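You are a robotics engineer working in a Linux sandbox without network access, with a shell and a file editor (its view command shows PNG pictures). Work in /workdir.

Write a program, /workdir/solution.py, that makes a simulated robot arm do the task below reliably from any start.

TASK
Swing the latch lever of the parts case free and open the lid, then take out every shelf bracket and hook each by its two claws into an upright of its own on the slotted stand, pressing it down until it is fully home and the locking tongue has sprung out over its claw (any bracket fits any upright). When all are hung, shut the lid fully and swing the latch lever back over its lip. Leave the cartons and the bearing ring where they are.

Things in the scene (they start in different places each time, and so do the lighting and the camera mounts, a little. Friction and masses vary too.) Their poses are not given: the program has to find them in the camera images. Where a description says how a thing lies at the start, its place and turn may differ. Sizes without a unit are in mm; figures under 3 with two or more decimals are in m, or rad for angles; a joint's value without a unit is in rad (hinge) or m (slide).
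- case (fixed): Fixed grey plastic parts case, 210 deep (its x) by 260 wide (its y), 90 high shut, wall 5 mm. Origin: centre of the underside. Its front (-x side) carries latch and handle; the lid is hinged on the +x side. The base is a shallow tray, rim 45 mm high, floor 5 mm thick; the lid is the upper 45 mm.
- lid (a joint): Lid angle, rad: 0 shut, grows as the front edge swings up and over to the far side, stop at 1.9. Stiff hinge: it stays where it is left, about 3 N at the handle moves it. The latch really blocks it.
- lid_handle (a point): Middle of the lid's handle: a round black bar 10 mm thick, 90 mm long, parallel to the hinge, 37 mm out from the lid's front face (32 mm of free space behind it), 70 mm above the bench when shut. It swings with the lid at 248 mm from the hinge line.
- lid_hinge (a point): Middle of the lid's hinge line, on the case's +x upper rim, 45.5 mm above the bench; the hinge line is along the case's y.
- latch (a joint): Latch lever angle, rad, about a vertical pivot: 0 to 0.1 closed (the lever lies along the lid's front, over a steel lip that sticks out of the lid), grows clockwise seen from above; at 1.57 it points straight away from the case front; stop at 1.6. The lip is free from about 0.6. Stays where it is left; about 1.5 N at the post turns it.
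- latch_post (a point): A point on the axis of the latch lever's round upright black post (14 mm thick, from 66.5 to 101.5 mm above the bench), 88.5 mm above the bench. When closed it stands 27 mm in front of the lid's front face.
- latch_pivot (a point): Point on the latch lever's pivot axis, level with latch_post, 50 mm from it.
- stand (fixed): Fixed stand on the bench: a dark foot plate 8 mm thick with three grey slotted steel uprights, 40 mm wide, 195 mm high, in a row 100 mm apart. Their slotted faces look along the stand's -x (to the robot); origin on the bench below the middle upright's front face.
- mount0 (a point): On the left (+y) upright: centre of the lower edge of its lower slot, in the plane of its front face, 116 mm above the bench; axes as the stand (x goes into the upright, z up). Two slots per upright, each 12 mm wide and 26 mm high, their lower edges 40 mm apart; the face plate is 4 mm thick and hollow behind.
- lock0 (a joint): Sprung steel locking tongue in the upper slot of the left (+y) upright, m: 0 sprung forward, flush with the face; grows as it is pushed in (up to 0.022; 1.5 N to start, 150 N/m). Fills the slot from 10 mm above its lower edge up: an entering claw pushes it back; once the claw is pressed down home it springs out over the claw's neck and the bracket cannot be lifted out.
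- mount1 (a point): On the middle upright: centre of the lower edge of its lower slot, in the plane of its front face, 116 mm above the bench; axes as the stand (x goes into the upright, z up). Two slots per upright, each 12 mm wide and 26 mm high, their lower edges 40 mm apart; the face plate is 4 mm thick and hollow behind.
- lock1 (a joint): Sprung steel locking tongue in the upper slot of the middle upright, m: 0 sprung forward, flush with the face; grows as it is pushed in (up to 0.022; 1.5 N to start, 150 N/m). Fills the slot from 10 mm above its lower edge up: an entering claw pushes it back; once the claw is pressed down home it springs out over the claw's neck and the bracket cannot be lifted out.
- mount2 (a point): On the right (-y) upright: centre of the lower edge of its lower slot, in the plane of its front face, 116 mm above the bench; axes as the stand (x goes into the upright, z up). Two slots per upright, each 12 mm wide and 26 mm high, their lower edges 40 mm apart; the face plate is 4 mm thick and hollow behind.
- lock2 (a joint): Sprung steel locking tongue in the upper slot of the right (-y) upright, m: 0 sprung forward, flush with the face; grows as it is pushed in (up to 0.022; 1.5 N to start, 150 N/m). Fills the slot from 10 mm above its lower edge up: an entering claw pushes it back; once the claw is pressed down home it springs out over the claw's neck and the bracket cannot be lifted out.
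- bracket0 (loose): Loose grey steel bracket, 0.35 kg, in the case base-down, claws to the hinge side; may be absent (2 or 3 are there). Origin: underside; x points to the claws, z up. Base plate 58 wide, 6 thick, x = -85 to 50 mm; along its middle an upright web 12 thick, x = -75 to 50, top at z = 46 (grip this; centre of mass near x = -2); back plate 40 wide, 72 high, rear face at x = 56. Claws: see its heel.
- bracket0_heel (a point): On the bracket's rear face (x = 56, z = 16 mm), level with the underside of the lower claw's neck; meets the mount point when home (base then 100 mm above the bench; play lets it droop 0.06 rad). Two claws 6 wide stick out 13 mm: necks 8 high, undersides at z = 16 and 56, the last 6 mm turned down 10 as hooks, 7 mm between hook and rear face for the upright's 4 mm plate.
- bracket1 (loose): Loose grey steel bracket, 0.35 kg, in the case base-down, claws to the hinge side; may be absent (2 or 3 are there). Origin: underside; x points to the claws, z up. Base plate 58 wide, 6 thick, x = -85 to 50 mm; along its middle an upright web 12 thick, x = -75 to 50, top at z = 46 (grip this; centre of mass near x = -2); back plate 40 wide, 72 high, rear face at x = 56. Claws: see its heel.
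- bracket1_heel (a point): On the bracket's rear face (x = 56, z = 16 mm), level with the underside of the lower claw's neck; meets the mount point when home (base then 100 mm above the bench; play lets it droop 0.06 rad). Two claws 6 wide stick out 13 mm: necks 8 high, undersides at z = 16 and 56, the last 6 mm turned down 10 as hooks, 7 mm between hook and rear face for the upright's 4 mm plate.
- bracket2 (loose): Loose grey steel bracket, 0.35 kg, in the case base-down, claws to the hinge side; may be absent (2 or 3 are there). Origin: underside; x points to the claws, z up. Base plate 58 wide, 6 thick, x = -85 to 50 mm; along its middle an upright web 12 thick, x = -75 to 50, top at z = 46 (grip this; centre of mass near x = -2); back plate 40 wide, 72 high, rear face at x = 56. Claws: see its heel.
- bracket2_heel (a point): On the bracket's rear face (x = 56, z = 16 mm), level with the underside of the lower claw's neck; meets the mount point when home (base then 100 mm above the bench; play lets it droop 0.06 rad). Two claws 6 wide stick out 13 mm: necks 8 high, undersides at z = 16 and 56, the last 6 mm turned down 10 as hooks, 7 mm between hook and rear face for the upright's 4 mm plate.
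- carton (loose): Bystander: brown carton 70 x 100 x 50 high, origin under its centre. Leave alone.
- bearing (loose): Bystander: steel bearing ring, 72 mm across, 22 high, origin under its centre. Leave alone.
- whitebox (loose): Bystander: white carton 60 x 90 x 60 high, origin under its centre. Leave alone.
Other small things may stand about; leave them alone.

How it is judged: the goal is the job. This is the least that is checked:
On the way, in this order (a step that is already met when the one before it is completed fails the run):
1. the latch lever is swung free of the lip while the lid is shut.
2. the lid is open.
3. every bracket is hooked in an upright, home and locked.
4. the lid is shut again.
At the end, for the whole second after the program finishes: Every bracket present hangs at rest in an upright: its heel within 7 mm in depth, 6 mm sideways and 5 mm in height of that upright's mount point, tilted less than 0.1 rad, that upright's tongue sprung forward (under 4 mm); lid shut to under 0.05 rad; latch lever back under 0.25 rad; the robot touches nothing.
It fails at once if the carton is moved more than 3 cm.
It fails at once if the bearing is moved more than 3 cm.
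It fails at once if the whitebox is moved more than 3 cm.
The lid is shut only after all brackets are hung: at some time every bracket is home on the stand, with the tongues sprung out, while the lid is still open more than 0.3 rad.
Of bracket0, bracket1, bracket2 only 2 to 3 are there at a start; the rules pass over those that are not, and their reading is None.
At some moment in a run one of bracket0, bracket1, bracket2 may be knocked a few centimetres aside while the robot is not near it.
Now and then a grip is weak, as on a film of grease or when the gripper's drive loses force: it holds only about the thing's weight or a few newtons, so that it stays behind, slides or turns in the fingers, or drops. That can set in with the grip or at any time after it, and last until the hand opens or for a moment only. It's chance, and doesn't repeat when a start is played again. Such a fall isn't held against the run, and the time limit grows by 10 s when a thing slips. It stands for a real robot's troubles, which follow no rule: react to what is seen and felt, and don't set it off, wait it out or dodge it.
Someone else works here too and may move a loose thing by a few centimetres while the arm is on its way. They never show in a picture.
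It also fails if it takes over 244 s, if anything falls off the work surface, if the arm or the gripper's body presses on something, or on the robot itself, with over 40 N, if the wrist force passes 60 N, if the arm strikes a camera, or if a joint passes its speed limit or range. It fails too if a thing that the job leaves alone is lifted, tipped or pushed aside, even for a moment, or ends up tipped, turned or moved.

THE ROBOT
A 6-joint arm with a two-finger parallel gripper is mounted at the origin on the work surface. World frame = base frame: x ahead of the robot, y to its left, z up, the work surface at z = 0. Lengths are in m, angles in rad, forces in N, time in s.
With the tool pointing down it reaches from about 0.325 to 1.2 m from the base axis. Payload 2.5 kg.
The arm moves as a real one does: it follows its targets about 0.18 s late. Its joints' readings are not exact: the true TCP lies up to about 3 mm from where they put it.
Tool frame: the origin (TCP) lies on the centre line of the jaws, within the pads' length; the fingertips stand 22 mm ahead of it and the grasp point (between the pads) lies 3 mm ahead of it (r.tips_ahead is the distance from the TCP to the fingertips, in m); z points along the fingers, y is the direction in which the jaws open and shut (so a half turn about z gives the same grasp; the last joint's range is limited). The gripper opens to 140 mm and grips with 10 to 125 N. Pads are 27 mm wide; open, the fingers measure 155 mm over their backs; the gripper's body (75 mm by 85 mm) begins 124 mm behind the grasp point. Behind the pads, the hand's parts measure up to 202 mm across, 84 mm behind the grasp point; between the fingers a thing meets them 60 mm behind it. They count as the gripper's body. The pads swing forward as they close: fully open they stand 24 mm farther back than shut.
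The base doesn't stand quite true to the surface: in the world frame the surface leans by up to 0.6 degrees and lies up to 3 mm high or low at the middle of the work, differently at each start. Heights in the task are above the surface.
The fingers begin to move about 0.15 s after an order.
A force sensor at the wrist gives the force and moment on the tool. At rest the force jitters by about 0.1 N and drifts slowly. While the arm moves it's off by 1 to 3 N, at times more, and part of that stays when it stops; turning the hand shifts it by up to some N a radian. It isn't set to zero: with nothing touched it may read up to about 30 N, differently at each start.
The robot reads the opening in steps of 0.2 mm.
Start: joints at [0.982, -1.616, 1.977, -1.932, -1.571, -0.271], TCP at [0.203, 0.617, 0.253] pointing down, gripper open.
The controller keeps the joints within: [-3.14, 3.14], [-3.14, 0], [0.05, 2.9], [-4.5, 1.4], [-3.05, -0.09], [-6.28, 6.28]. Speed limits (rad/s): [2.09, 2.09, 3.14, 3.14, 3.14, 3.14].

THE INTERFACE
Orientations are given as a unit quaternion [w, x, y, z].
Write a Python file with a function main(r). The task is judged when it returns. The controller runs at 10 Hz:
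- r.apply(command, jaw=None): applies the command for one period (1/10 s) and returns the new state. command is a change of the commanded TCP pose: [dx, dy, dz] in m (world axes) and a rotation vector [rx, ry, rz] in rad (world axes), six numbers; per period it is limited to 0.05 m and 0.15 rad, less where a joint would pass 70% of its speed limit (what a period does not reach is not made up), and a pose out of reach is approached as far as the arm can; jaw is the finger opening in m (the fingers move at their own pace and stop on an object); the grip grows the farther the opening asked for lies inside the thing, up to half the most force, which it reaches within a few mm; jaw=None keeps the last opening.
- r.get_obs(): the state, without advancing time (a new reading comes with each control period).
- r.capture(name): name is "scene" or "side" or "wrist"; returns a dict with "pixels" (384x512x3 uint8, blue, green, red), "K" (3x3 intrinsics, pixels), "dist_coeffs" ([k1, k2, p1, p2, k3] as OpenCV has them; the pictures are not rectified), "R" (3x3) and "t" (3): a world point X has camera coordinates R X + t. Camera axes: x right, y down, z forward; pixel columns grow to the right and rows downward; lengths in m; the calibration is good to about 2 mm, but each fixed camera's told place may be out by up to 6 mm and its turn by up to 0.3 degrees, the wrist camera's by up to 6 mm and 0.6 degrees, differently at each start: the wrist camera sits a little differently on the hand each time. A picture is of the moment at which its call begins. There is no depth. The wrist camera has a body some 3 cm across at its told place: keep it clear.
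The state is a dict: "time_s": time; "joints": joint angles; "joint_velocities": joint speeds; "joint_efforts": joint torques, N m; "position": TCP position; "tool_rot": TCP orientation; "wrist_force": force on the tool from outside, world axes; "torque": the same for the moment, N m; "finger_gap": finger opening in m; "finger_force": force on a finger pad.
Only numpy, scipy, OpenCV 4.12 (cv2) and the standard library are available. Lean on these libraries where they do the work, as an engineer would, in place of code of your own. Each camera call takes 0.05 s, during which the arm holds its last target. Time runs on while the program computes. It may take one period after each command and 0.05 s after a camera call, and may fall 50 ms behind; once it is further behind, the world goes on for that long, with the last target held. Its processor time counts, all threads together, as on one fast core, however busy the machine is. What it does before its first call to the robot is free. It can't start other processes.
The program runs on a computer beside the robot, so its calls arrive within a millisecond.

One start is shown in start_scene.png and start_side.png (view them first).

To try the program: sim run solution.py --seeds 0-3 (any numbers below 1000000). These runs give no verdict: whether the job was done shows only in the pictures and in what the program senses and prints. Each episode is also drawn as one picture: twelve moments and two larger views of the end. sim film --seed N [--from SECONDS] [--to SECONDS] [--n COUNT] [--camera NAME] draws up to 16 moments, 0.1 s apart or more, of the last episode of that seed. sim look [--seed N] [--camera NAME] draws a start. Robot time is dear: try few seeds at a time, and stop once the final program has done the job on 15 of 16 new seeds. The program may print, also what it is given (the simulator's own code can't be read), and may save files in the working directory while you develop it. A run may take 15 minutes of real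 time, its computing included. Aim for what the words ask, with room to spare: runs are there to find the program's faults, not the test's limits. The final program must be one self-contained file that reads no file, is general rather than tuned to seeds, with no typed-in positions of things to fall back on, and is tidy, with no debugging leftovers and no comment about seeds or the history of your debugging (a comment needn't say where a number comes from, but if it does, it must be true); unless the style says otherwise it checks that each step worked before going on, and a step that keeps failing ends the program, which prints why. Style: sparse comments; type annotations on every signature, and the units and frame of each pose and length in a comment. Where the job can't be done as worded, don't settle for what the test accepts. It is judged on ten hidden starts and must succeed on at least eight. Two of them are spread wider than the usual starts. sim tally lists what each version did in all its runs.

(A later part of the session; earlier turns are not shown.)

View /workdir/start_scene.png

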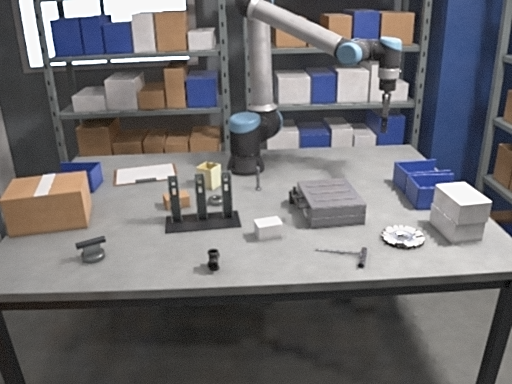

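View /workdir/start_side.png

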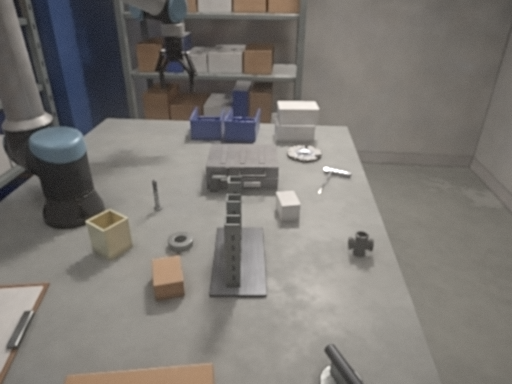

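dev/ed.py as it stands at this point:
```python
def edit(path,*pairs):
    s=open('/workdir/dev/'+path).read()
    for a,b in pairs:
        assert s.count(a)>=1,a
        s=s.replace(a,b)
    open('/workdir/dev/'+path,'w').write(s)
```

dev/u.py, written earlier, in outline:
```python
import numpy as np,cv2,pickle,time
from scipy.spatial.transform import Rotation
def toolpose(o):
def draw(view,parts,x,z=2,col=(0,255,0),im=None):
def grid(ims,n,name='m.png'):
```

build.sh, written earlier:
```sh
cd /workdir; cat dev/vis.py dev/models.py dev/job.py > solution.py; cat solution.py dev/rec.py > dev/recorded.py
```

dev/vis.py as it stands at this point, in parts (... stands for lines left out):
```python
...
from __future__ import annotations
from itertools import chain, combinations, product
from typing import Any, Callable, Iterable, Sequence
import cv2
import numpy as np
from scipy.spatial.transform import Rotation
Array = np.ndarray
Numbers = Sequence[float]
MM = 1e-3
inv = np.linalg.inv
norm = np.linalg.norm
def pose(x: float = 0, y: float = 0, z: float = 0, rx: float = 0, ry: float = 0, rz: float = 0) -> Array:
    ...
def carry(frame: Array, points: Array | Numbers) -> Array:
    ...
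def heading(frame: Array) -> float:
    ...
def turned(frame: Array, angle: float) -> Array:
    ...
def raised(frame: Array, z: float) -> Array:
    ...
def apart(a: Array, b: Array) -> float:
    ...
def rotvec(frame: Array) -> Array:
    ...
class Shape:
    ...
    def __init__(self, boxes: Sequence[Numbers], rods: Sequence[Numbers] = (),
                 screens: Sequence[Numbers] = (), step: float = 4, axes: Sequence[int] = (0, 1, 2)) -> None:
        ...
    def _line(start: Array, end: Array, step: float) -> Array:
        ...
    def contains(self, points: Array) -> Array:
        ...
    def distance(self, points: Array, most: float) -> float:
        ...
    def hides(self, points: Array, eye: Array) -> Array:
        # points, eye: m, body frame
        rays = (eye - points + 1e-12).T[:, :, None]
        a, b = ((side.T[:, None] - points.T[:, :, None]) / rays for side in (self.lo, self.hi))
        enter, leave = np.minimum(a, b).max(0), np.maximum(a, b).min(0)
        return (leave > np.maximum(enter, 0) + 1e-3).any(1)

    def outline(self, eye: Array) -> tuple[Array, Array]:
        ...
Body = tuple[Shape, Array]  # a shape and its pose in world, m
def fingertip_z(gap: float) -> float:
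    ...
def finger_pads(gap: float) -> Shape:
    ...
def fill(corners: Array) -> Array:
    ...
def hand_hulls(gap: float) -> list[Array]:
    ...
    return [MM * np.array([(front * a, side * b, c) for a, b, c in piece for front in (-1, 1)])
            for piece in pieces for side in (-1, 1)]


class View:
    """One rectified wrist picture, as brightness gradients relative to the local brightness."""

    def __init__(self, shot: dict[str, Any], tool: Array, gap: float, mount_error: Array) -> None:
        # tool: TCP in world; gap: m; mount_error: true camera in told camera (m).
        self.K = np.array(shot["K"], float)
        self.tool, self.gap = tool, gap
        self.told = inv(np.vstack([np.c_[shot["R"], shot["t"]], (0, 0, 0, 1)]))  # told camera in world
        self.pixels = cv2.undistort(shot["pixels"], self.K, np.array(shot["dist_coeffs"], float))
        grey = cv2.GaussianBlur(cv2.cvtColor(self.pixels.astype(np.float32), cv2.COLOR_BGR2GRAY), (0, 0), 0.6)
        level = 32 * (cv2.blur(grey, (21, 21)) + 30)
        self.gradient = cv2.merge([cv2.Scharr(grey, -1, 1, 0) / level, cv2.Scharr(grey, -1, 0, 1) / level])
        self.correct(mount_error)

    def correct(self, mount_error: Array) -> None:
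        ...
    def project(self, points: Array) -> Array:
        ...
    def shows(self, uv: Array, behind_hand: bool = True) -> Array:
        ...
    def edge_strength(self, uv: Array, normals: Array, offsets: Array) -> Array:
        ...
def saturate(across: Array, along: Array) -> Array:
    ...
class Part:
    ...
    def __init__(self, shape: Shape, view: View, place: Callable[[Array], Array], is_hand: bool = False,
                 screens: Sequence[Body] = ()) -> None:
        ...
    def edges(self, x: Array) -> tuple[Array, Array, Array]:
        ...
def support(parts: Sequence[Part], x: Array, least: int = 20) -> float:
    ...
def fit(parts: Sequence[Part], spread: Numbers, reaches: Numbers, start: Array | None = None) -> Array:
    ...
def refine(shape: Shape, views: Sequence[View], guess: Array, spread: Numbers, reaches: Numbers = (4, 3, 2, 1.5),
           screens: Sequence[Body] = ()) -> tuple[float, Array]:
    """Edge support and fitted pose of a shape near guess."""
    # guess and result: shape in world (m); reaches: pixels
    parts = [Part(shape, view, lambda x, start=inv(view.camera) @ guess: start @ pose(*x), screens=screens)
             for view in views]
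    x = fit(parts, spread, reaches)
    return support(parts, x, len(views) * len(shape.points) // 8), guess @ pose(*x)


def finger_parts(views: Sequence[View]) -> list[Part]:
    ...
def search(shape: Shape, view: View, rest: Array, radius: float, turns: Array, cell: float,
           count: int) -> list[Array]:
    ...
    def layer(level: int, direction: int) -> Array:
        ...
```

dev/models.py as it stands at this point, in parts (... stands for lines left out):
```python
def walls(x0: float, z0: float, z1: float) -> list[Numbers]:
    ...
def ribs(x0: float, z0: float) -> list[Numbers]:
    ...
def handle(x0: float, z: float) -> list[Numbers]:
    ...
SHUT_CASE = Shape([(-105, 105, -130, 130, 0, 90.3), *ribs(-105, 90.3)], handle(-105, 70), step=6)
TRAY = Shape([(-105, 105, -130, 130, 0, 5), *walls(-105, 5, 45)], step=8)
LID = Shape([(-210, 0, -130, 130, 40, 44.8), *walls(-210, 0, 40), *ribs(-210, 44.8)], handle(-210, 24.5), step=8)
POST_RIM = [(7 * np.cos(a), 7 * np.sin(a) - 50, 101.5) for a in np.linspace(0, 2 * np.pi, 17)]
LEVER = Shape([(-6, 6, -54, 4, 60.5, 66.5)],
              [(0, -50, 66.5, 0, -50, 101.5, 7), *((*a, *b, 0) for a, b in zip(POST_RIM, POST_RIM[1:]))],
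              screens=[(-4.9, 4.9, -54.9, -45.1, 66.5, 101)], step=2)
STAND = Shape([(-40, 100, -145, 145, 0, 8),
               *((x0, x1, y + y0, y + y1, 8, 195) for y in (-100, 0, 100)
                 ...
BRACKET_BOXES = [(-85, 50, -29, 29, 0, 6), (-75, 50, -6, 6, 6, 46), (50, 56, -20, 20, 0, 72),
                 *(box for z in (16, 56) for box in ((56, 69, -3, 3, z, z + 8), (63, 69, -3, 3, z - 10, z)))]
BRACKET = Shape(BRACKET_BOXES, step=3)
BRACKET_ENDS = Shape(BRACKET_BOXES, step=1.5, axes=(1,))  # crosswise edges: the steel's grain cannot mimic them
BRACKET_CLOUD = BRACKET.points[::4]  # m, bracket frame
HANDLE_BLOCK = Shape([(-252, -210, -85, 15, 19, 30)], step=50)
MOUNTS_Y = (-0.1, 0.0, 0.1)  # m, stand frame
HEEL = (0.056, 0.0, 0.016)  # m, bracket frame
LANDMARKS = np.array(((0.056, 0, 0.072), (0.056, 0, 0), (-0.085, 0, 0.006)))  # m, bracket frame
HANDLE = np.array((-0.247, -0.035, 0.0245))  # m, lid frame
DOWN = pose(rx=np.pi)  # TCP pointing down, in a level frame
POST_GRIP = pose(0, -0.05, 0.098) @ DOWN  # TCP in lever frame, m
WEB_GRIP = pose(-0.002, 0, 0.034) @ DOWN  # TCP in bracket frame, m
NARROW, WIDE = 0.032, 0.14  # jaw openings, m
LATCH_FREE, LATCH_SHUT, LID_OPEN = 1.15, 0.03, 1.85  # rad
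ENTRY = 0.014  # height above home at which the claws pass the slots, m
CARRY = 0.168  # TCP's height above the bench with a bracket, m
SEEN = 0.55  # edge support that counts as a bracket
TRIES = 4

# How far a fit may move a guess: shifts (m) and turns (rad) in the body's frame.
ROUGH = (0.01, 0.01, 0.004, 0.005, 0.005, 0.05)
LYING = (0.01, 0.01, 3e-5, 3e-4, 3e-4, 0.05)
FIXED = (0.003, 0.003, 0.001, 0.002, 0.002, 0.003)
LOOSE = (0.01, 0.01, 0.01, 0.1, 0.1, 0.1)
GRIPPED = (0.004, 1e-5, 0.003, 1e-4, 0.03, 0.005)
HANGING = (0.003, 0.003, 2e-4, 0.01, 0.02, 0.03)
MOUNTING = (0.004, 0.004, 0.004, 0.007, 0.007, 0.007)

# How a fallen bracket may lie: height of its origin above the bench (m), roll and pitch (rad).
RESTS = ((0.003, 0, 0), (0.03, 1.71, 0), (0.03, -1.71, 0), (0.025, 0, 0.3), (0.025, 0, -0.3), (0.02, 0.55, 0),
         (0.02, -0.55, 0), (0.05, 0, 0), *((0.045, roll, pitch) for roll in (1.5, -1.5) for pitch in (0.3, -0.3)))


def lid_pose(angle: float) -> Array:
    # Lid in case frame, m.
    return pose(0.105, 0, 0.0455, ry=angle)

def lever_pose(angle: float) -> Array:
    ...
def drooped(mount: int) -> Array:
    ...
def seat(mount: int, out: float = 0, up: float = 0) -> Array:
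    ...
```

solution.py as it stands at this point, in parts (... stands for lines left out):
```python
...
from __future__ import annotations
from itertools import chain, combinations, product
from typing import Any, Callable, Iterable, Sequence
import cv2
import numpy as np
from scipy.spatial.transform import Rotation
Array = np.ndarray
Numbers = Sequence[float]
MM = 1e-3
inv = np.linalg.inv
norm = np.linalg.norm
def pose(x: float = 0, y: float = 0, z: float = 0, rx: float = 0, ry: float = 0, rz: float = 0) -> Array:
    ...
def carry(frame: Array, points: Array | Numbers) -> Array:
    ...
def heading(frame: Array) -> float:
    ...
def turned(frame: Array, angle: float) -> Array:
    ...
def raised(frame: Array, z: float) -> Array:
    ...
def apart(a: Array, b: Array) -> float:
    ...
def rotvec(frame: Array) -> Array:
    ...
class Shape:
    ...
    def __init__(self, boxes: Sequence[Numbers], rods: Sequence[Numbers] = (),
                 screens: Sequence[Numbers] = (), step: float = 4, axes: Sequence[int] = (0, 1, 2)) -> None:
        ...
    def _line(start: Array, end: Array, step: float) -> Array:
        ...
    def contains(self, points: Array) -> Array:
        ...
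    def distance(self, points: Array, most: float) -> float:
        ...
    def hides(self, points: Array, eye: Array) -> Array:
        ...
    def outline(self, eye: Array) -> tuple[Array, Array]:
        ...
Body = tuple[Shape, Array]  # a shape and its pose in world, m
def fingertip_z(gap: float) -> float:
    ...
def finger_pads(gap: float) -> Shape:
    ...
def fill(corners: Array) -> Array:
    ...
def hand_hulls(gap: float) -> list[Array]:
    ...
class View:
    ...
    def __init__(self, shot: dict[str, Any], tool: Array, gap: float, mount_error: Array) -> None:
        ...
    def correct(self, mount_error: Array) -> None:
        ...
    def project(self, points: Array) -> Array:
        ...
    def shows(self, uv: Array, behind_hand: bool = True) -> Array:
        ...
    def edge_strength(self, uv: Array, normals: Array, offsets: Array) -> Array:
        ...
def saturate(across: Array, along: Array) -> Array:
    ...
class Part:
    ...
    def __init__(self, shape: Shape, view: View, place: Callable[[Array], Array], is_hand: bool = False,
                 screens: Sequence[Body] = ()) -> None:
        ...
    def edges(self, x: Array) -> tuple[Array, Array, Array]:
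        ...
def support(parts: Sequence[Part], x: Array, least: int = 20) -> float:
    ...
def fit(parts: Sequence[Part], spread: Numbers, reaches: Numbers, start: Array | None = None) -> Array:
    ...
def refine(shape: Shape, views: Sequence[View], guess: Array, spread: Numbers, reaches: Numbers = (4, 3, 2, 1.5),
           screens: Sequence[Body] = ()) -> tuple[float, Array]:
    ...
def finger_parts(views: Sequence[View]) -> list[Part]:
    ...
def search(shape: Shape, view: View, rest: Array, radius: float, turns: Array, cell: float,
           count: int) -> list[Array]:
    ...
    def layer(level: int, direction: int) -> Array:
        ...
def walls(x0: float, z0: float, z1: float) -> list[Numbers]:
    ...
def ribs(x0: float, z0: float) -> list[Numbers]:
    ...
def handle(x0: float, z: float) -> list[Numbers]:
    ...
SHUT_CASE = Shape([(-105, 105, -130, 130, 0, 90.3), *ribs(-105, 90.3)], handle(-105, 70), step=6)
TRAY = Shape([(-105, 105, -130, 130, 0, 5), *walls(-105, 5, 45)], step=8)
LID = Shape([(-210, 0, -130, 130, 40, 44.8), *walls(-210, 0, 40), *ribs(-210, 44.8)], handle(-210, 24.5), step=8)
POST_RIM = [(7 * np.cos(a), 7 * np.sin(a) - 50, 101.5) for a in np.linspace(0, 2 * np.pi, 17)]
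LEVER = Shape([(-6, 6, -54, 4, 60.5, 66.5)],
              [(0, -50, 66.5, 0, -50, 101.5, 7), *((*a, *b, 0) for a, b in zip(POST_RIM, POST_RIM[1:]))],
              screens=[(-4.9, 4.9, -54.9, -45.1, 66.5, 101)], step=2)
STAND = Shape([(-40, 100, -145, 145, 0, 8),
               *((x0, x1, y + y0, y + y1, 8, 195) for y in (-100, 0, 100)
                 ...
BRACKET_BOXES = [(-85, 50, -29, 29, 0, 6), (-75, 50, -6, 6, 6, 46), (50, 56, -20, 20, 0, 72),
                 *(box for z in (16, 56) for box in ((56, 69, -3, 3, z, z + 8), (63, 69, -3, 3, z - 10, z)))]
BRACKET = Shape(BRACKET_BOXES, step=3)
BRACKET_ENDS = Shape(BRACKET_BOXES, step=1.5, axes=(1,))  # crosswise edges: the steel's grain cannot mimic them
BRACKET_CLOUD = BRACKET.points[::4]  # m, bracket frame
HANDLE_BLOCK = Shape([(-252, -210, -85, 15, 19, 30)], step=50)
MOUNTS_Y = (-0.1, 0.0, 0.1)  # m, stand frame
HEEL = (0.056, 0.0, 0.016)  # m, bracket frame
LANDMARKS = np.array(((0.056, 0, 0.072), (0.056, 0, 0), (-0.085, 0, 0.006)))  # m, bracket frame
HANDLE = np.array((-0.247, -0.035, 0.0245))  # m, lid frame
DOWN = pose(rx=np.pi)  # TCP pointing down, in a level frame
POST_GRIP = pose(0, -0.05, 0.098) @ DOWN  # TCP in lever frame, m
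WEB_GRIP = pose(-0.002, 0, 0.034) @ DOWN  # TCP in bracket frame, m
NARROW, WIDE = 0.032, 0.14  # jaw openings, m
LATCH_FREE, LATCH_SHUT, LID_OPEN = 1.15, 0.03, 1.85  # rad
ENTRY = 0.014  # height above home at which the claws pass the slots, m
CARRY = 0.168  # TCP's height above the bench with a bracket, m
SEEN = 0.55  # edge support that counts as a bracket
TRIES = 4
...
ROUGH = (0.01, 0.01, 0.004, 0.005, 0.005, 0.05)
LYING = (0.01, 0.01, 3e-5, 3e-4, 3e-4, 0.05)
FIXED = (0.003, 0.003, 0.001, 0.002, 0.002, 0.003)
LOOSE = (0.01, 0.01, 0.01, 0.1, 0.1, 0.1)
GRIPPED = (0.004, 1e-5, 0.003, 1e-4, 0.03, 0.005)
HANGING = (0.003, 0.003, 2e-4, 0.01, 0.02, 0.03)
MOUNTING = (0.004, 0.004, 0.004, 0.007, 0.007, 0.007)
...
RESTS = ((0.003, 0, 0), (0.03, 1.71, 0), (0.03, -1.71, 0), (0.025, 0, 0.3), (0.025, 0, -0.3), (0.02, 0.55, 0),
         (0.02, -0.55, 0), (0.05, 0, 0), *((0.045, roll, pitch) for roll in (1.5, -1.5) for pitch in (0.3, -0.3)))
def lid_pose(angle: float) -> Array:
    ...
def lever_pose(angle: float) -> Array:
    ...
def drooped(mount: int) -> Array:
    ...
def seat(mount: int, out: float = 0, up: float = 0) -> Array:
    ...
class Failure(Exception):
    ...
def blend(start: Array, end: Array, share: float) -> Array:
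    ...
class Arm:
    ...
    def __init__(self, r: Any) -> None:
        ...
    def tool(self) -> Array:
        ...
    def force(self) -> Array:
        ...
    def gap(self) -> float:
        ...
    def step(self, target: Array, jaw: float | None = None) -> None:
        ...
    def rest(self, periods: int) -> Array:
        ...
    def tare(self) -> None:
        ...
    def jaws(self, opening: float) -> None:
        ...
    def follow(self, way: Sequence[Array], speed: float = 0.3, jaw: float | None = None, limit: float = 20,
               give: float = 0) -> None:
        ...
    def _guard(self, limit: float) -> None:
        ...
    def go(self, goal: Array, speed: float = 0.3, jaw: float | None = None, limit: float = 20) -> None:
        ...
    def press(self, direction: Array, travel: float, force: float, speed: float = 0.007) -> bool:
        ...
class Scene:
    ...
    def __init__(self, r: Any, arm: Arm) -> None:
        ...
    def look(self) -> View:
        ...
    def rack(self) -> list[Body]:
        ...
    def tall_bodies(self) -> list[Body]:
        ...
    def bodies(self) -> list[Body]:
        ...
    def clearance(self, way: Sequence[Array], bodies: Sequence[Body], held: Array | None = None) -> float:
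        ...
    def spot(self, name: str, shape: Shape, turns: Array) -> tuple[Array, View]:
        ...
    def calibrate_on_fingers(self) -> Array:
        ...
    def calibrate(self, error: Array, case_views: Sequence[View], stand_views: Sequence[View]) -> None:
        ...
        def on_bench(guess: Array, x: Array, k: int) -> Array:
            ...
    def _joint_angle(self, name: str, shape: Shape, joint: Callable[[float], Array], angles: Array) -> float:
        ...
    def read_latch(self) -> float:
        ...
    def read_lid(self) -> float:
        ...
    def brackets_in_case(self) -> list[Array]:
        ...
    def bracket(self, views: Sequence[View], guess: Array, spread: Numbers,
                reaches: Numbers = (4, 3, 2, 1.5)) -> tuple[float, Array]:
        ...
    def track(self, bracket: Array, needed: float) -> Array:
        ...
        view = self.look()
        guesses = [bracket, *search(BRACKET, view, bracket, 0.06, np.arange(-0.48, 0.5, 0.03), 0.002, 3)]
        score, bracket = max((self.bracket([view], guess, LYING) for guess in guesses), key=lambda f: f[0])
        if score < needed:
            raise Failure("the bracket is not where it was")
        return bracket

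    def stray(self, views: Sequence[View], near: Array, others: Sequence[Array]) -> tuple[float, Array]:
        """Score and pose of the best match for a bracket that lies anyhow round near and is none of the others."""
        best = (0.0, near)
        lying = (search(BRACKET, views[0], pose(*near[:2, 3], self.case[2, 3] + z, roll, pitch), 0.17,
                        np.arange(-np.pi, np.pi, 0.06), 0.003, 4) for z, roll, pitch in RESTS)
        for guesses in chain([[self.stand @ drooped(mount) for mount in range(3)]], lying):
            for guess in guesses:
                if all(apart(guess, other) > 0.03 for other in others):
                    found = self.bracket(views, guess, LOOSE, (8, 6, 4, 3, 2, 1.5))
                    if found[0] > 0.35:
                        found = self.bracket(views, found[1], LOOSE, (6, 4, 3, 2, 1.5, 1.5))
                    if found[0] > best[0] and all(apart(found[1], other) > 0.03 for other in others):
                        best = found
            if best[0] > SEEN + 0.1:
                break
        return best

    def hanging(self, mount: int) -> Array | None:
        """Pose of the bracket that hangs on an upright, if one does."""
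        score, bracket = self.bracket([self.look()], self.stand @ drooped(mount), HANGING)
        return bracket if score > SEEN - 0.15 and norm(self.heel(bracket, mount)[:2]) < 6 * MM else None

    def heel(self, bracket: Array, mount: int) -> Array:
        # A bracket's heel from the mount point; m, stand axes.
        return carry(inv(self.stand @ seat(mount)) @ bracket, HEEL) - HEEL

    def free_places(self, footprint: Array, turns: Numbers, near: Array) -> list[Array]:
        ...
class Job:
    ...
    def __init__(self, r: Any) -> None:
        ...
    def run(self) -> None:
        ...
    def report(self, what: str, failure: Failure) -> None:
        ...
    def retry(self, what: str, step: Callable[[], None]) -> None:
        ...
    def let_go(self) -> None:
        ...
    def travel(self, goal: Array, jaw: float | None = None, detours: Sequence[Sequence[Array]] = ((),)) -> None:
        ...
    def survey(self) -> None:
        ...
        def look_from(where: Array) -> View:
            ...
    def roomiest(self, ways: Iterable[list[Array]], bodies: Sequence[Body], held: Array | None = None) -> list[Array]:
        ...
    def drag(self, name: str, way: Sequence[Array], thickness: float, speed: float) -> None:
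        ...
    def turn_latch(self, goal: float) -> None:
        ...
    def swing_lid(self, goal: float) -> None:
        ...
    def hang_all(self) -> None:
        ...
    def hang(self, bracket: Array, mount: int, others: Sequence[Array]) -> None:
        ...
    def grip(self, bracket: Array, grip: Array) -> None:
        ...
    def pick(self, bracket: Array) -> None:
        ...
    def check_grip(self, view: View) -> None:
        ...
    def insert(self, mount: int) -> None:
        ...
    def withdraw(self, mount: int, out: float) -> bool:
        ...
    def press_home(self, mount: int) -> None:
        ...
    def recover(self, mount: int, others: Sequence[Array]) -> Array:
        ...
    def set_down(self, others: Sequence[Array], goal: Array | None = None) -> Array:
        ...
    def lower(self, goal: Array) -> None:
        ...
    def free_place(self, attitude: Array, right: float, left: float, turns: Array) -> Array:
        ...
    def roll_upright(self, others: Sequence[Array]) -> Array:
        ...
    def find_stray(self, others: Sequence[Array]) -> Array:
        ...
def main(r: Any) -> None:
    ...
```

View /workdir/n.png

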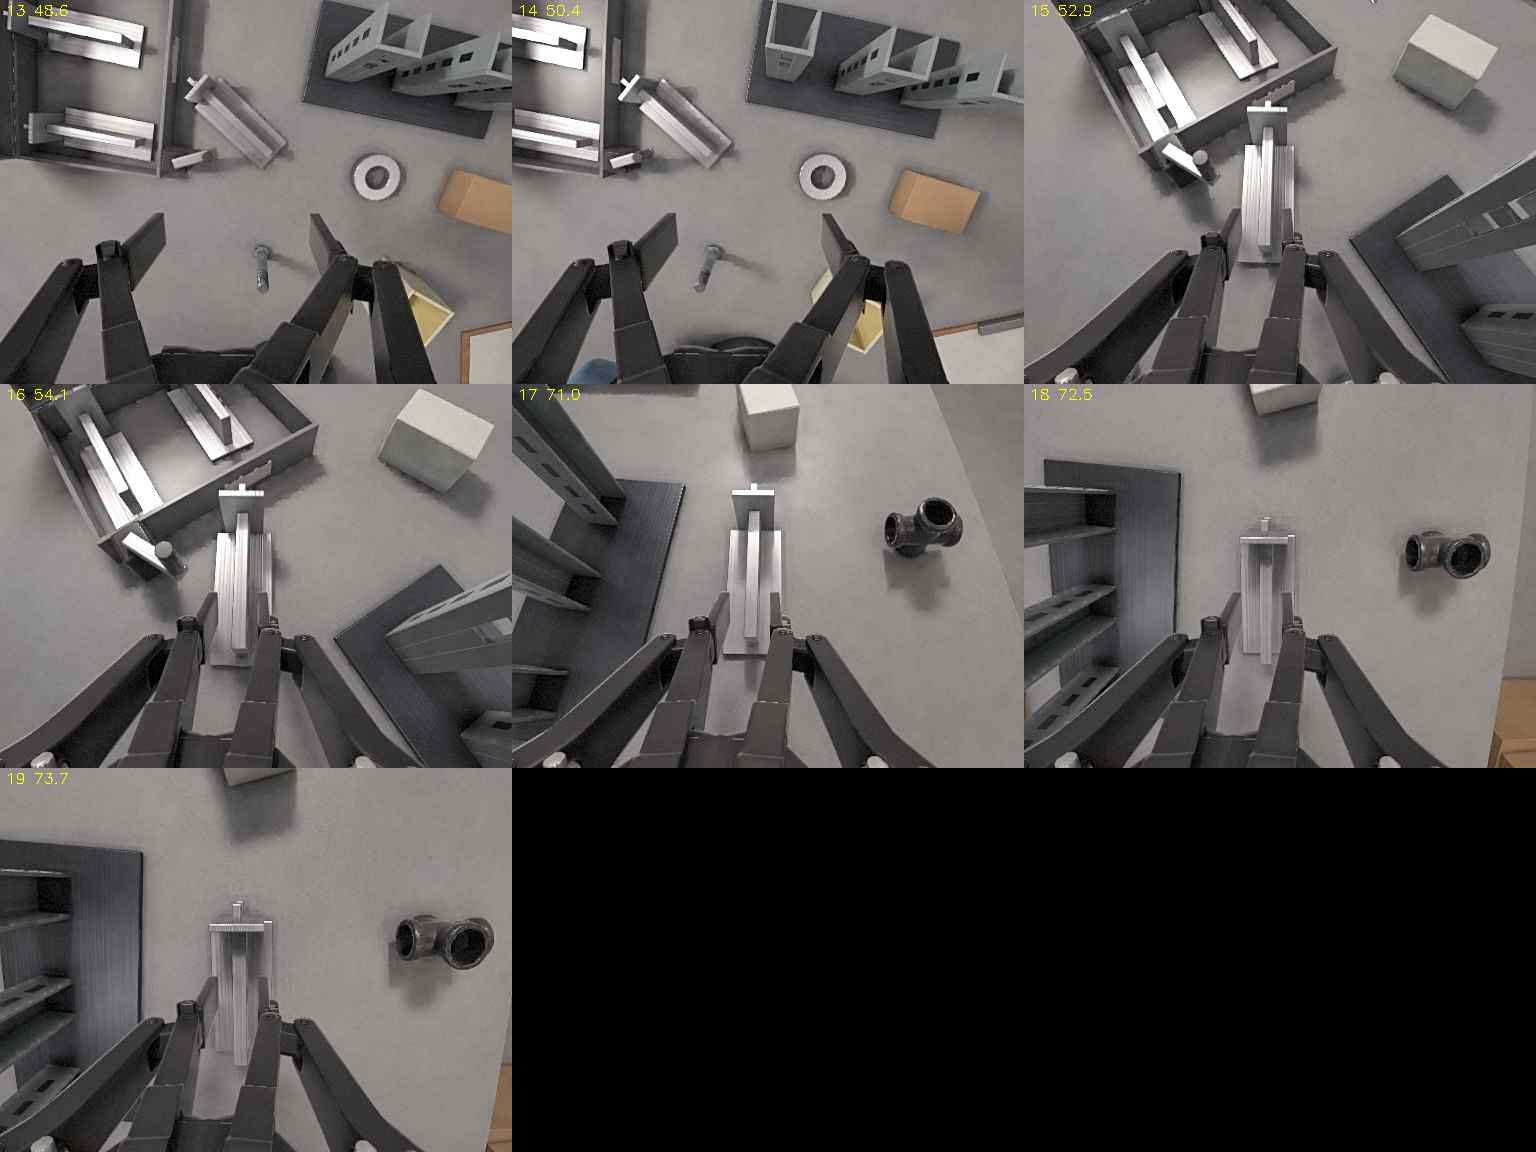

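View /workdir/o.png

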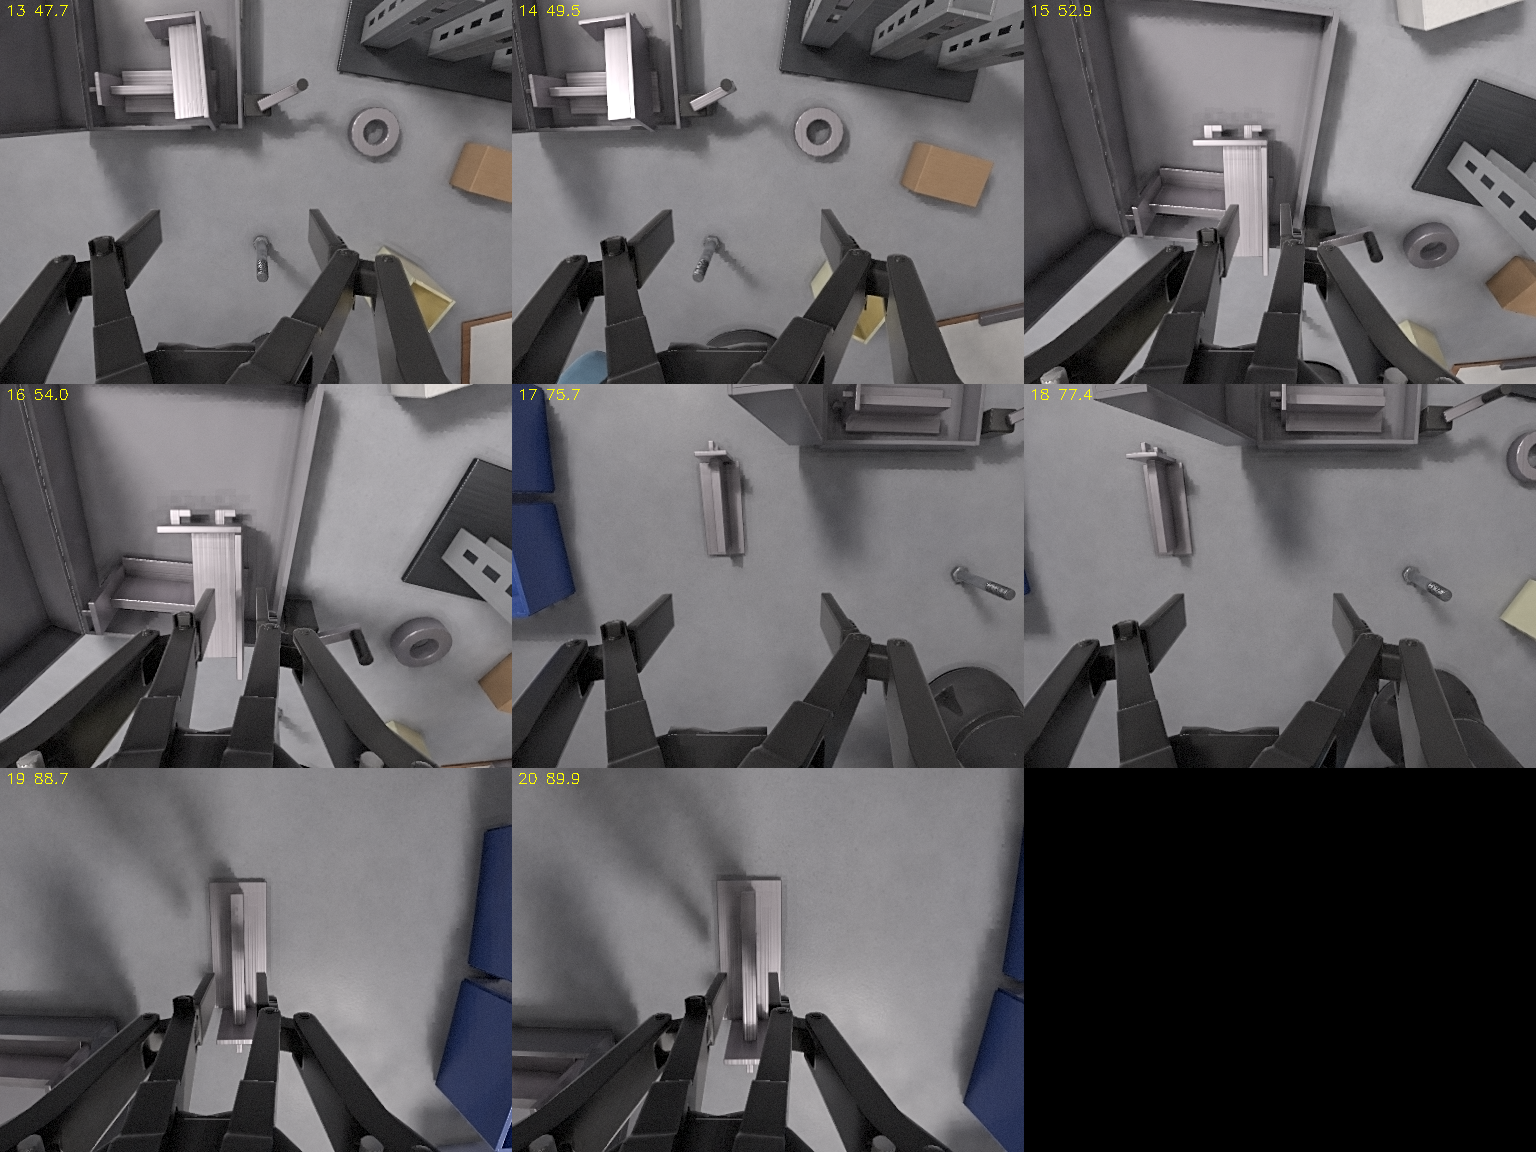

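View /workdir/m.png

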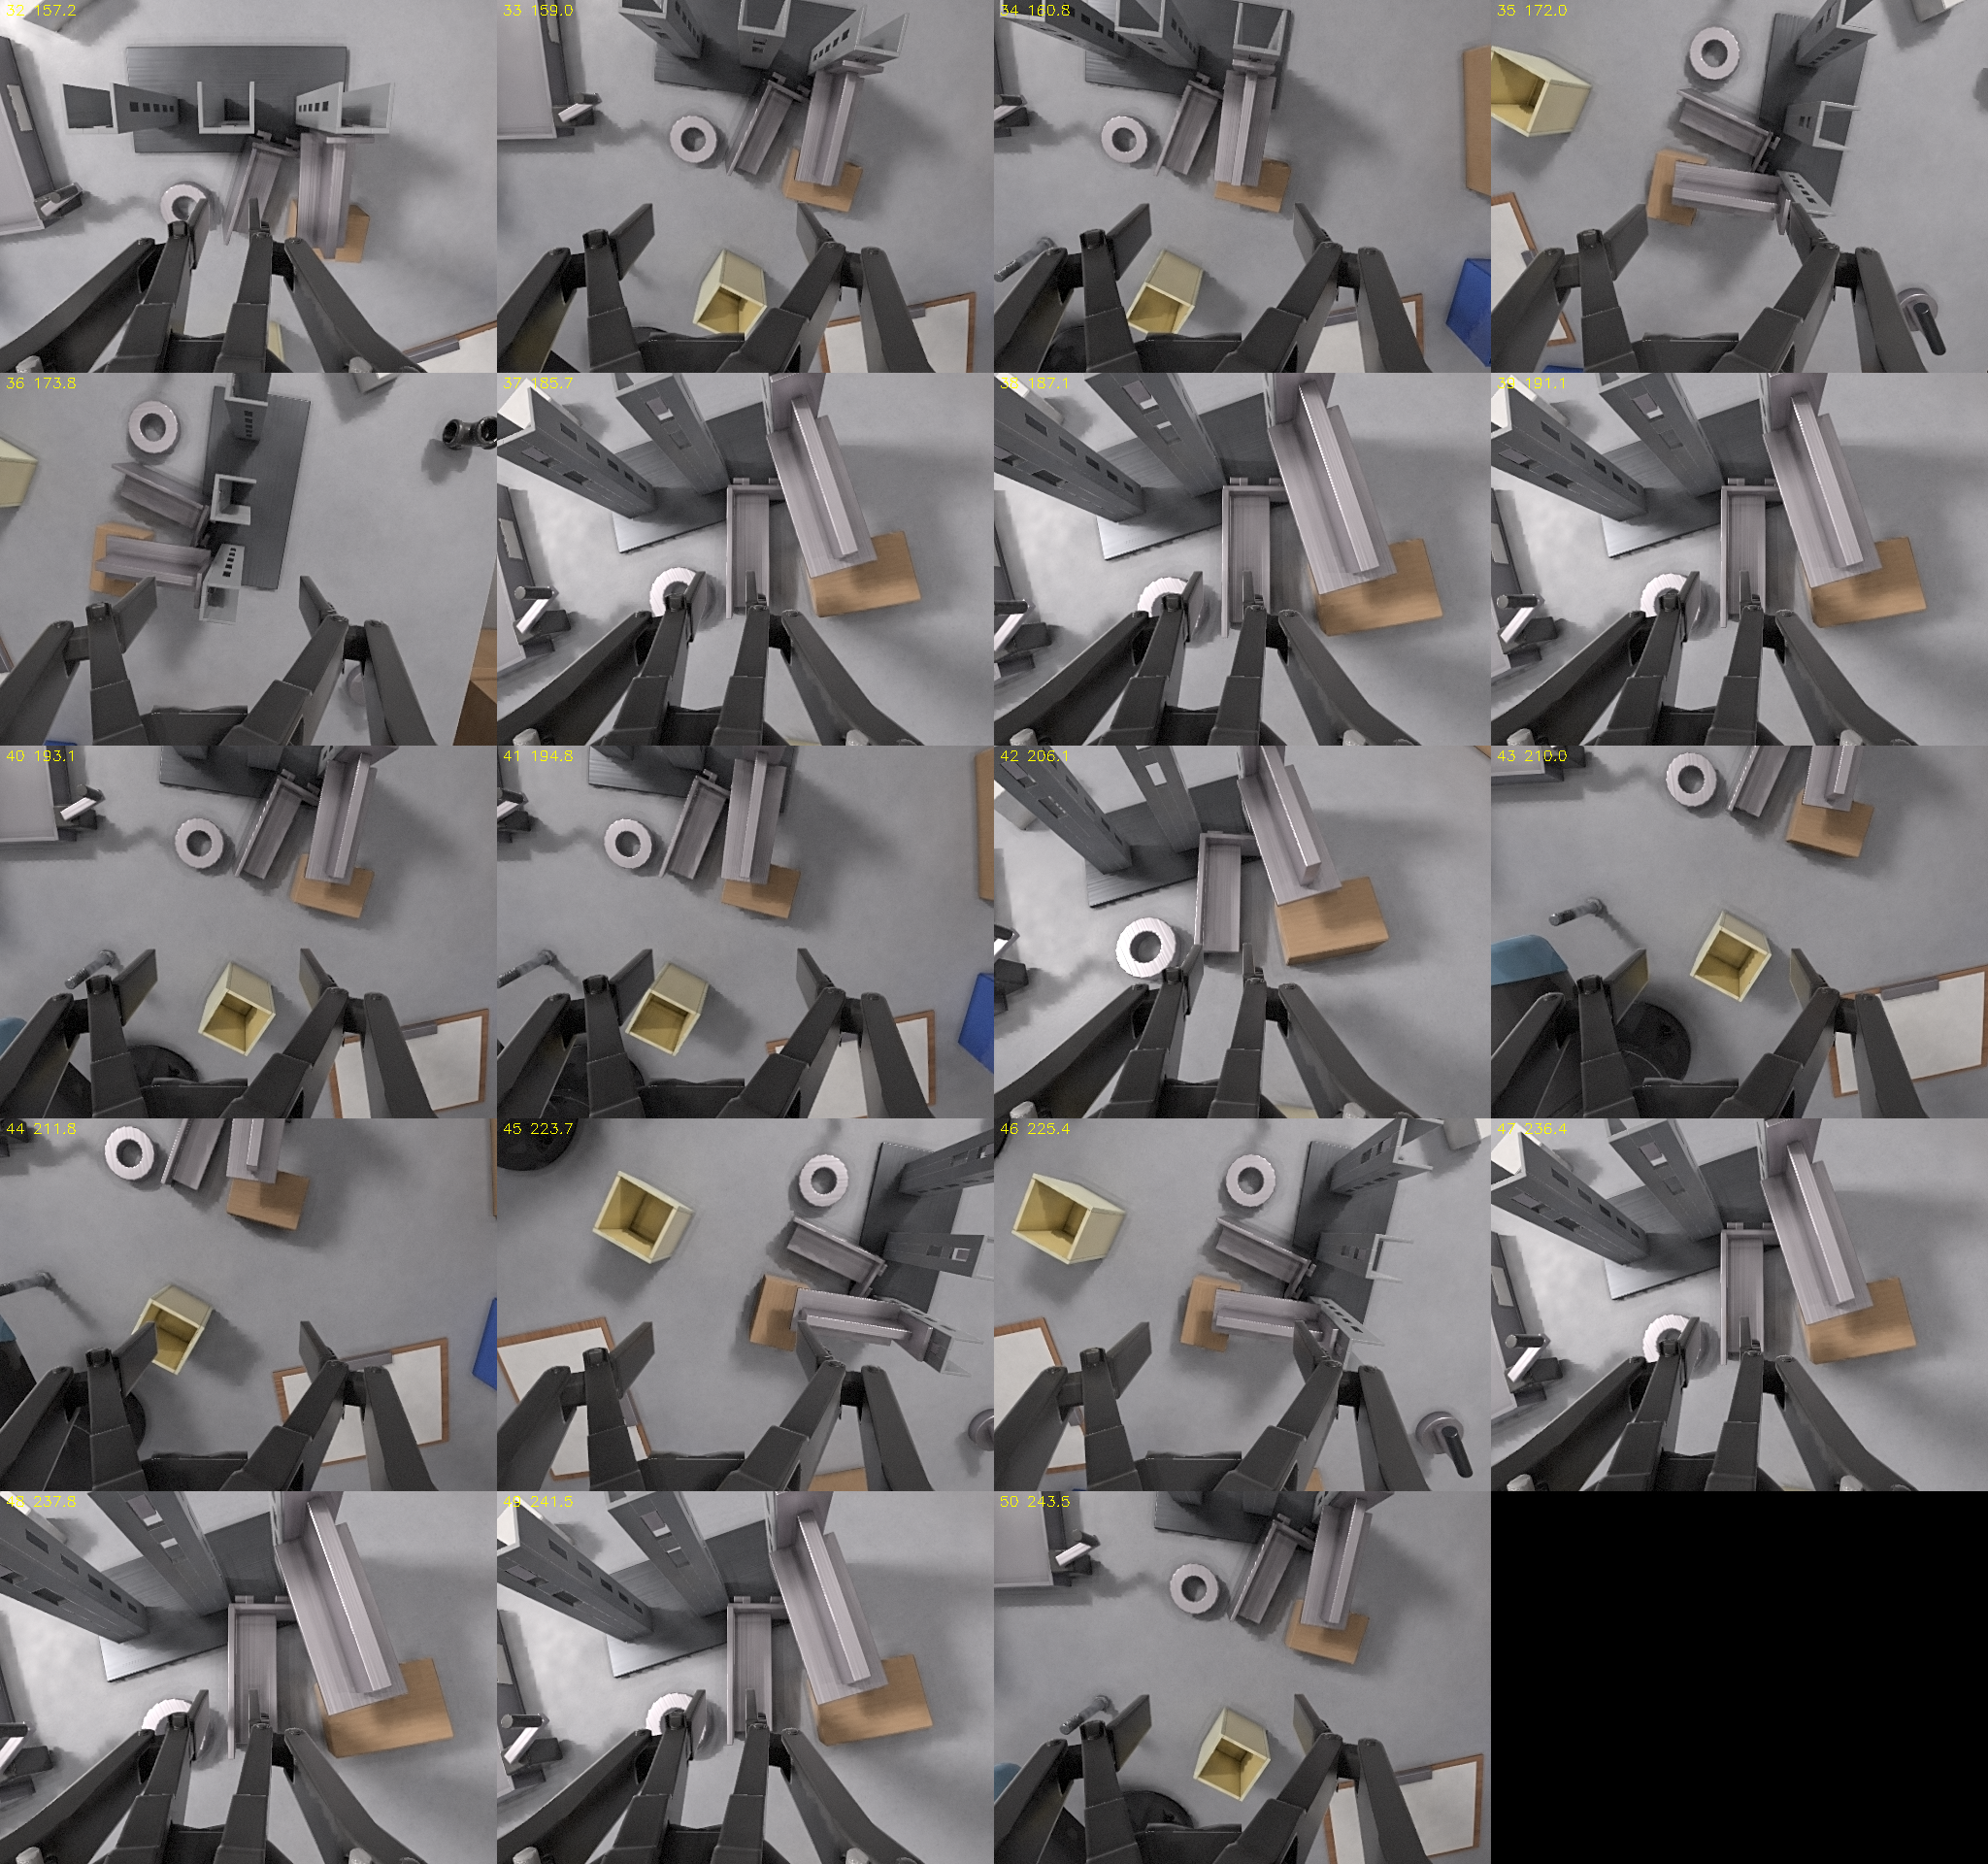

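```bash
cd /workdir/dev; python3 - <<'E'
from ed import edit
s=open('job.py').read()
def between(a,b): i=s.index(a); return s[i:s.index(b,i)]
edit('vis.py',("""    parts = [Part(shape, view, lambda x, start=inv(view.camera) @ guess: start @ pose(*x), screens=screens)
             for view in views]
""","""    level = pose(*guess[:3, 3], rz=heading(guess))
    tilt = inv(level) @ guess
    parts = [Part(shape, view, lambda x, start=inv(view.camera) @ level: start @ pose(*x) @ tilt, screens=screens)
             for view in views]
"""),("// 8), guess @ pose(*x)","// 8), level @ pose(*x) @ tilt"),
("""        rays = (eye - points + 1e-12).T[:, :, None]
        a, b = ((side.T[:, None] - points.T[:, :, None]) / rays for side in (self.lo, self.hi))
        enter, leave = np.minimum(a, b).max(0), np.maximum(a, b).min(0)
        return (leave > np.maximum(enter, 0) + 1e-3).any(1)
""","""        starts = np.ascontiguousarray(points.T)[:, None]
        a, b = ((side.T[:, :, None] - starts) * (1 / (eye[:, None, None] - starts + 1e-12))
                for side in (self.lo, self.hi))
        enter, leave = np.minimum(a, b).max(0), np.maximum(a, b).min(0)
        return (leave > np.maximum(enter, 0) + 1e-3).any(0)
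"""))
edit('models.py',("turns (rad) in the body's frame.","turns (rad) in a level frame that heads as the body does."),
("RESTS = ((0.003, 0, 0), (0.03, 1.71, 0), (0.03, -1.71, 0), (0.025, 0, 0.3), (0.025, 0, -0.3), (0.02, 0.55, 0),\n         (0.02, -0.55, 0), (0.05, 0, 0), *(",
 "FLAT_RESTS = ((0.003, 0, 0), (0.03, 1.71, 0), (0.03, -1.71, 0))\nPROPPED_RESTS = ((0.025, 0, 0.3), (0.025, 0, -0.3), (0.02, 0.55, 0), (0.02, -0.55, 0), (0.05, 0, 0),\n                 *("))
edit('job.py',(between("    def stray(","    def hanging("),'''    def stray(self, views: Sequence[View], near: Array, others: Sequence[Array]) -> tuple[float, Array]:
        """Score and pose of the best match for a bracket that lies anyhow round near and is none of the others."""
        def possible(bracket: Array) -> bool:
            lowest = carry(inv(self.stand) @ bracket, BRACKET_CLOUD)[:, 2].min()
            return lowest > -8 * MM and all(apart(bracket, other) > 0.03 for other in others)

        found = [(0.0, near)]
        guesses = [self.stand @ drooped(mount) for mount in range(3)]
        for rests in (FLAT_RESTS, PROPPED_RESTS):
            for z, roll, pitch in rests:
                guesses += search(BRACKET, views[0], pose(*near[:2, 3], self.case[2, 3] + z, roll, pitch), 0.17,
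                                  np.arange(-np.pi, np.pi, 0.06), 0.003, 5)
            rough = [self.bracket(views, guess, LOOSE, (8, 6, 4, 3)) for guess in filter(possible, guesses)]
            rough = sorted((item for item in rough if possible(item[1])), key=lambda item: -item[0])
            fine = [self.bracket(views, guess, LOOSE, (6, 4, 3, 2, 2, 1.5, 1.5)) for _, guess in rough[:6]]
            found += [item for item in fine if possible(item[1])]
            if max(score for score, _ in found) > SEEN:
                break
            guesses = []
        return max(found, key=lambda item: item[0])

'''))
E
sh build.sh; cat > off.py <<'E'
import sys;sys.path.insert(0,'/workdir')
from solution import *
from u import *
cv2.setNumThreads(1)
def load(name):
    l,s,k=pickle.load(open(f'/workdir/data/{name}.pkl','rb'))
    sc=Scene.__new__(Scene); sc.mount_error,sc.case,sc.stand=k['mount_error'],k['case'],k['stand']; sc.lid=1.83;sc.latch=1.15;sc.hung=[]
    return sc,lambda i:View(s[i][1],toolpose(s[i][0]),s[i][0]['finger_gap'],sc.mount_error)
E
cat > a6.py <<'E'
from off import *
for name,idx,hung in [('9d05',(33,34,35),[0]),('9d05',(33,34,36),[0]),('9d05',(33,34,35,36),[0]),('9d05',(40,41,46),[0]),('9d05',(13,14),[]),('9d05',(17,18),[]),('f3d6',(34,35),[0]),('9e8b',(25,26,27),[0])]:
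    sc,V=load(name);sc.hung=hung;vs=[V(i) for i in idx]
    b=sc.bracket
    def spy(v,g,sp,re):
        o=b(v,g,sp,re)
        if len(re)>4:print('   ',round(o[0],2),round(refine(BRACKET,v,o[1],sp,(),sc.bodies())[0],2),round(refine(BRACKET_ENDS,v,o[1],sp,(),sc.bodies())[0],2),o[1][:3,3],Rotation.from_matrix(o[1][:3,:3]).as_euler('xyz'))
        return o
    sc.bracket=spy
    t=time.time();s,T=sc.stray(vs,vs[0].tool@pose(.08,.02),[sc.stand@seat(m) for m in hung]+[pose(.5,.198)]);print(name,idx,round(s,2),time.time()-t)
E
python3 a6.py
```

```text
    0.55 0.55 0.61 [ 0.4624 -0.2332  0.006 ] [ 0.072  -0.0236 -0.3806]
    0.49 0.5 0.49 [ 0.4383 -0.2233  0.0122] [-0.0958 -0.1014  2.7536]
    0.5 0.75 0.5 [ 0.4773 -0.1989  0.0318] [ 1.7434 -0.0838 -0.4333]
    0.34 0.51 0.34 [ 0.4769 -0.2152  0.0312] [-1.7117 -0.0758 -0.4313]
    0.3 0.3 0.36 [ 0.4904 -0.195   0.0693] [ 0.0996  0.2566 -0.1552]
    0.27 0.58 0.27 [ 0.4543 -0.1884  0.0325] [-1.7421  0.0523  2.707 ]
9d05 (33, 34, 35) 0.55 3.1700544357299805
    0.5 0.73 0.5 [ 0.4773 -0.1988  0.0332] [ 1.7473 -0.0673 -0.4346]
    0.49 0.49 0.64 [ 0.4541 -0.2364 -0.0177] [-0.0721  0.0573 -0.4363]
    0.43 0.52 0.43 [ 0.4768 -0.2153  0.0328] [-1.7115 -0.0685 -0.4313]
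    0.42 0.42 0.46 [ 0.436  -0.2225  0.0123] [-0.099  -0.0417  2.7302]
    0.35 0.42 0.35 [ 0.4512 -0.2854  0.046 ] [-1.838   0.0686 -0.2732]
    0.31 0.31 0.32 [ 0.468  -0.2866  0.0432] [-1.6341  0.0326 -0.1454]
    0.54 0.54 0.54 [ 0.4579 -0.24    0.0241] [-0.5543 -0.0186 -0.4419]
    0.5 0.73 0.5 [ 0.4773 -0.1988  0.0332] [ 1.7472 -0.0675 -0.4347]
    0.5 0.73 0.5 [ 0.4773 -0.1989  0.0332] [ 1.7468 -0.0675 -0.4346]
    0.45 0.45 0.46 [ 0.4755 -0.2121  0.051 ] [-0.0138  0.0144 -0.4369]
    0.45 0.5 0.45 [ 0.4757 -0.2184  0.0071] [ 0.724  -0.0202 -0.4436]
    0.44 0.44 0.52 [ 0.4639 -0.2309  0.0226] [-0.0006  0.1019 -0.4368]
9d05 (33, 34, 36) 0.54 14.03688097000122
    0.51 0.74 0.51 [ 0.4769 -0.1992  0.0328] [ 1.7337 -0.074  -0.4295]
    0.49 0.49 0.65 [ 0.4548 -0.2354 -0.0166] [-0.0431  0.0505 -0.4365]
    0.45 0.46 0.45 [ 0.4353 -0.2251  0.0214] [ 0.1287 -0.0311  2.7012]
    0.37 0.41 0.37 [ 0.5353 -0.2256  0.0216] [ 1.7381 -0.0812 -2.1353]
    0.32 0.43 0.32 [ 0.4511 -0.2847  0.0499] [-1.8226  0.0872 -0.2836]
    0.32 0.5 0.32 [ 0.4768 -0.2152  0.0329] [-1.7061 -0.0697 -0.431 ]
    0.54 0.54 0.56 [ 0.4578 -0.2401  0.0231] [-0.5484 -0.0165 -0.4414]
    0.51 0.74 0.51 [ 0.4769 -0.1992  0.0328] [ 1.7337 -0.0741 -0.4295]
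    0.47 0.47 0.52 [ 0.4641 -0.231   0.0272] [ 0.0195  0.1082 -0.4343]
    0.44 0.47 0.44 [ 0.4724 -0.2422  0.0282] [-0.129  -0.298  -0.4274]
    0.51 0.54 0.51 [ 0.4741 -0.2172  0.024 ] [-0.0366  0.0519 -0.4408]
    0.51 0.51 0.51 [ 0.4753 -0.2164  0.0355] [-0.1576 -0.0236 -0.4389]
9d05 (33, 34, 35, 36) 0.54 13.04143500328064
    0.55 0.55 0.56 [ 0.4698 -0.2361  0.003 ] [ 0.1001 -0.1118 -0.481 ]
    0.52 0.52 0.62 [ 0.4665 -0.2154 -0.0094] [-0.0485 -0.0098 -0.4414]
    0.49 0.49 0.54 [ 0.4393 -0.2254  0.0207] [ 0.0611 -0.0555  2.7098]
    0.44 0.46 0.44 [ 0.4468 -0.2067 -0.0058] [ 0.0638 -0.0467  2.7086]
    0.42 0.78 0.42 [ 0.4785 -0.1991  0.031 ] [ 1.7423 -0.0887 -0.4359]
    0.32 0.32 0.48 [ 0.4448 -0.3098  0.0194] [ 0.1211 -0.0283  2.9857]
9d05 (40, 41, 46) 0.55 2.879934072494507
    0.67 0.73 0.67 [0.5357 0.1193 0.0457] [-1.5696  0.3307  0.1147]
    0.5 0.53 0.5 [0.5038 0.128  0.0444] [-1.7186 -0.01   -3.1085]
    0.46 0.55 0.46 [0.4481 0.2089 0.0451] [-1.5988 -0.0265 -1.5548]
    0.42 0.42 0.68 [ 0.515   0.1624 -0.0075] [-0.0126  0.0562 -3.1266]
    0.46 0.59 0.46 [0.4501 0.2218 0.0245] [ 1.694  -0.1088  1.574 ]
    0.41 0.48 0.41 [0.5045 0.1094 0.0319] [ 0.1036 -0.0322  3.1263]
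9d05 (13, 14) 0.67 2.2240731716156006
    0.63 0.69 0.63 [ 0.3813  0.4251 -0.0038] [ 0.0244 -0.017   0.0386]
    0.49 0.49 0.49 [0.4997 0.2311 0.0532] [-1.8547  0.1034  1.5385]
    0.42 0.56 0.42 [ 0.3569  0.4241 -0.0039] [-0.0248 -0.0277 -3.0952]
    0.27 0.56 0.27 [0.4553 0.1788 0.0223] [-1.6266  0.0193 -1.5733]
    0.18 0.5 0.18 [0.4469 0.2095 0.0411] [ 0.0467 -0.0732  1.5736]
    0.17 0.55 0.17 [0.4493 0.1926 0.0449] [1.6711 0.1784 1.5063]
9d05 (17, 18) 0.63 2.074950933456421
    0.71 0.8 0.71 [ 0.4378 -0.1466  0.0159] [ 0.1184  0.1441 -0.0052]
    0.51 0.71 0.51 [ 0.4041 -0.1465  0.0215] [-0.1181 -0.2178 -3.1391]
    0.48 0.68 0.48 [ 0.4242 -0.1466  0.0187] [-0.1136 -0.0148  3.1335]
    0.44 0.53 0.44 [ 0.4041 -0.2242  0.0412] [1.7846 0.3982 3.0491]
    0.15 0.48 0.15 [ 0.4728 -0.2175  0.0472] [ 1.7626 -0.008  -0.1656]
    0.34 0.52 0.34 [ 0.4079 -0.267   0.0385] [1.77   0.0417 2.9713]
f3d6 (34, 35) 0.71 2.2350268363952637
    0.69 0.76 0.69 [ 0.6022 -0.1725  0.0943] [ 0.0098 -0.0533 -0.0911]
    0.47 0.47 0.68 [ 0.6296 -0.2569  0.05  ] [-1.7513  0.6363 -0.1631]
    0.15 0.15 0.24 [ 0.6103 -0.0769  0.1058] [-0.0044 -0.0325 -0.163 ]
    0.23 0.36 0.23 [ 0.6066 -0.2154  0.0452] [-1.7119 -0.1769 -0.1042]
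    0.13 0.35 0.13 [ 0.6195 -0.2168  0.0497] [-1.7309 -0.1205 -0.0848]
    0.24 0.24 0.44 [ 0.5926 -0.3087  0.0275] [-1.7311  0.0197 -0.1566]
9e8b (25, 26, 27) 0.69 2.23290753364563
```

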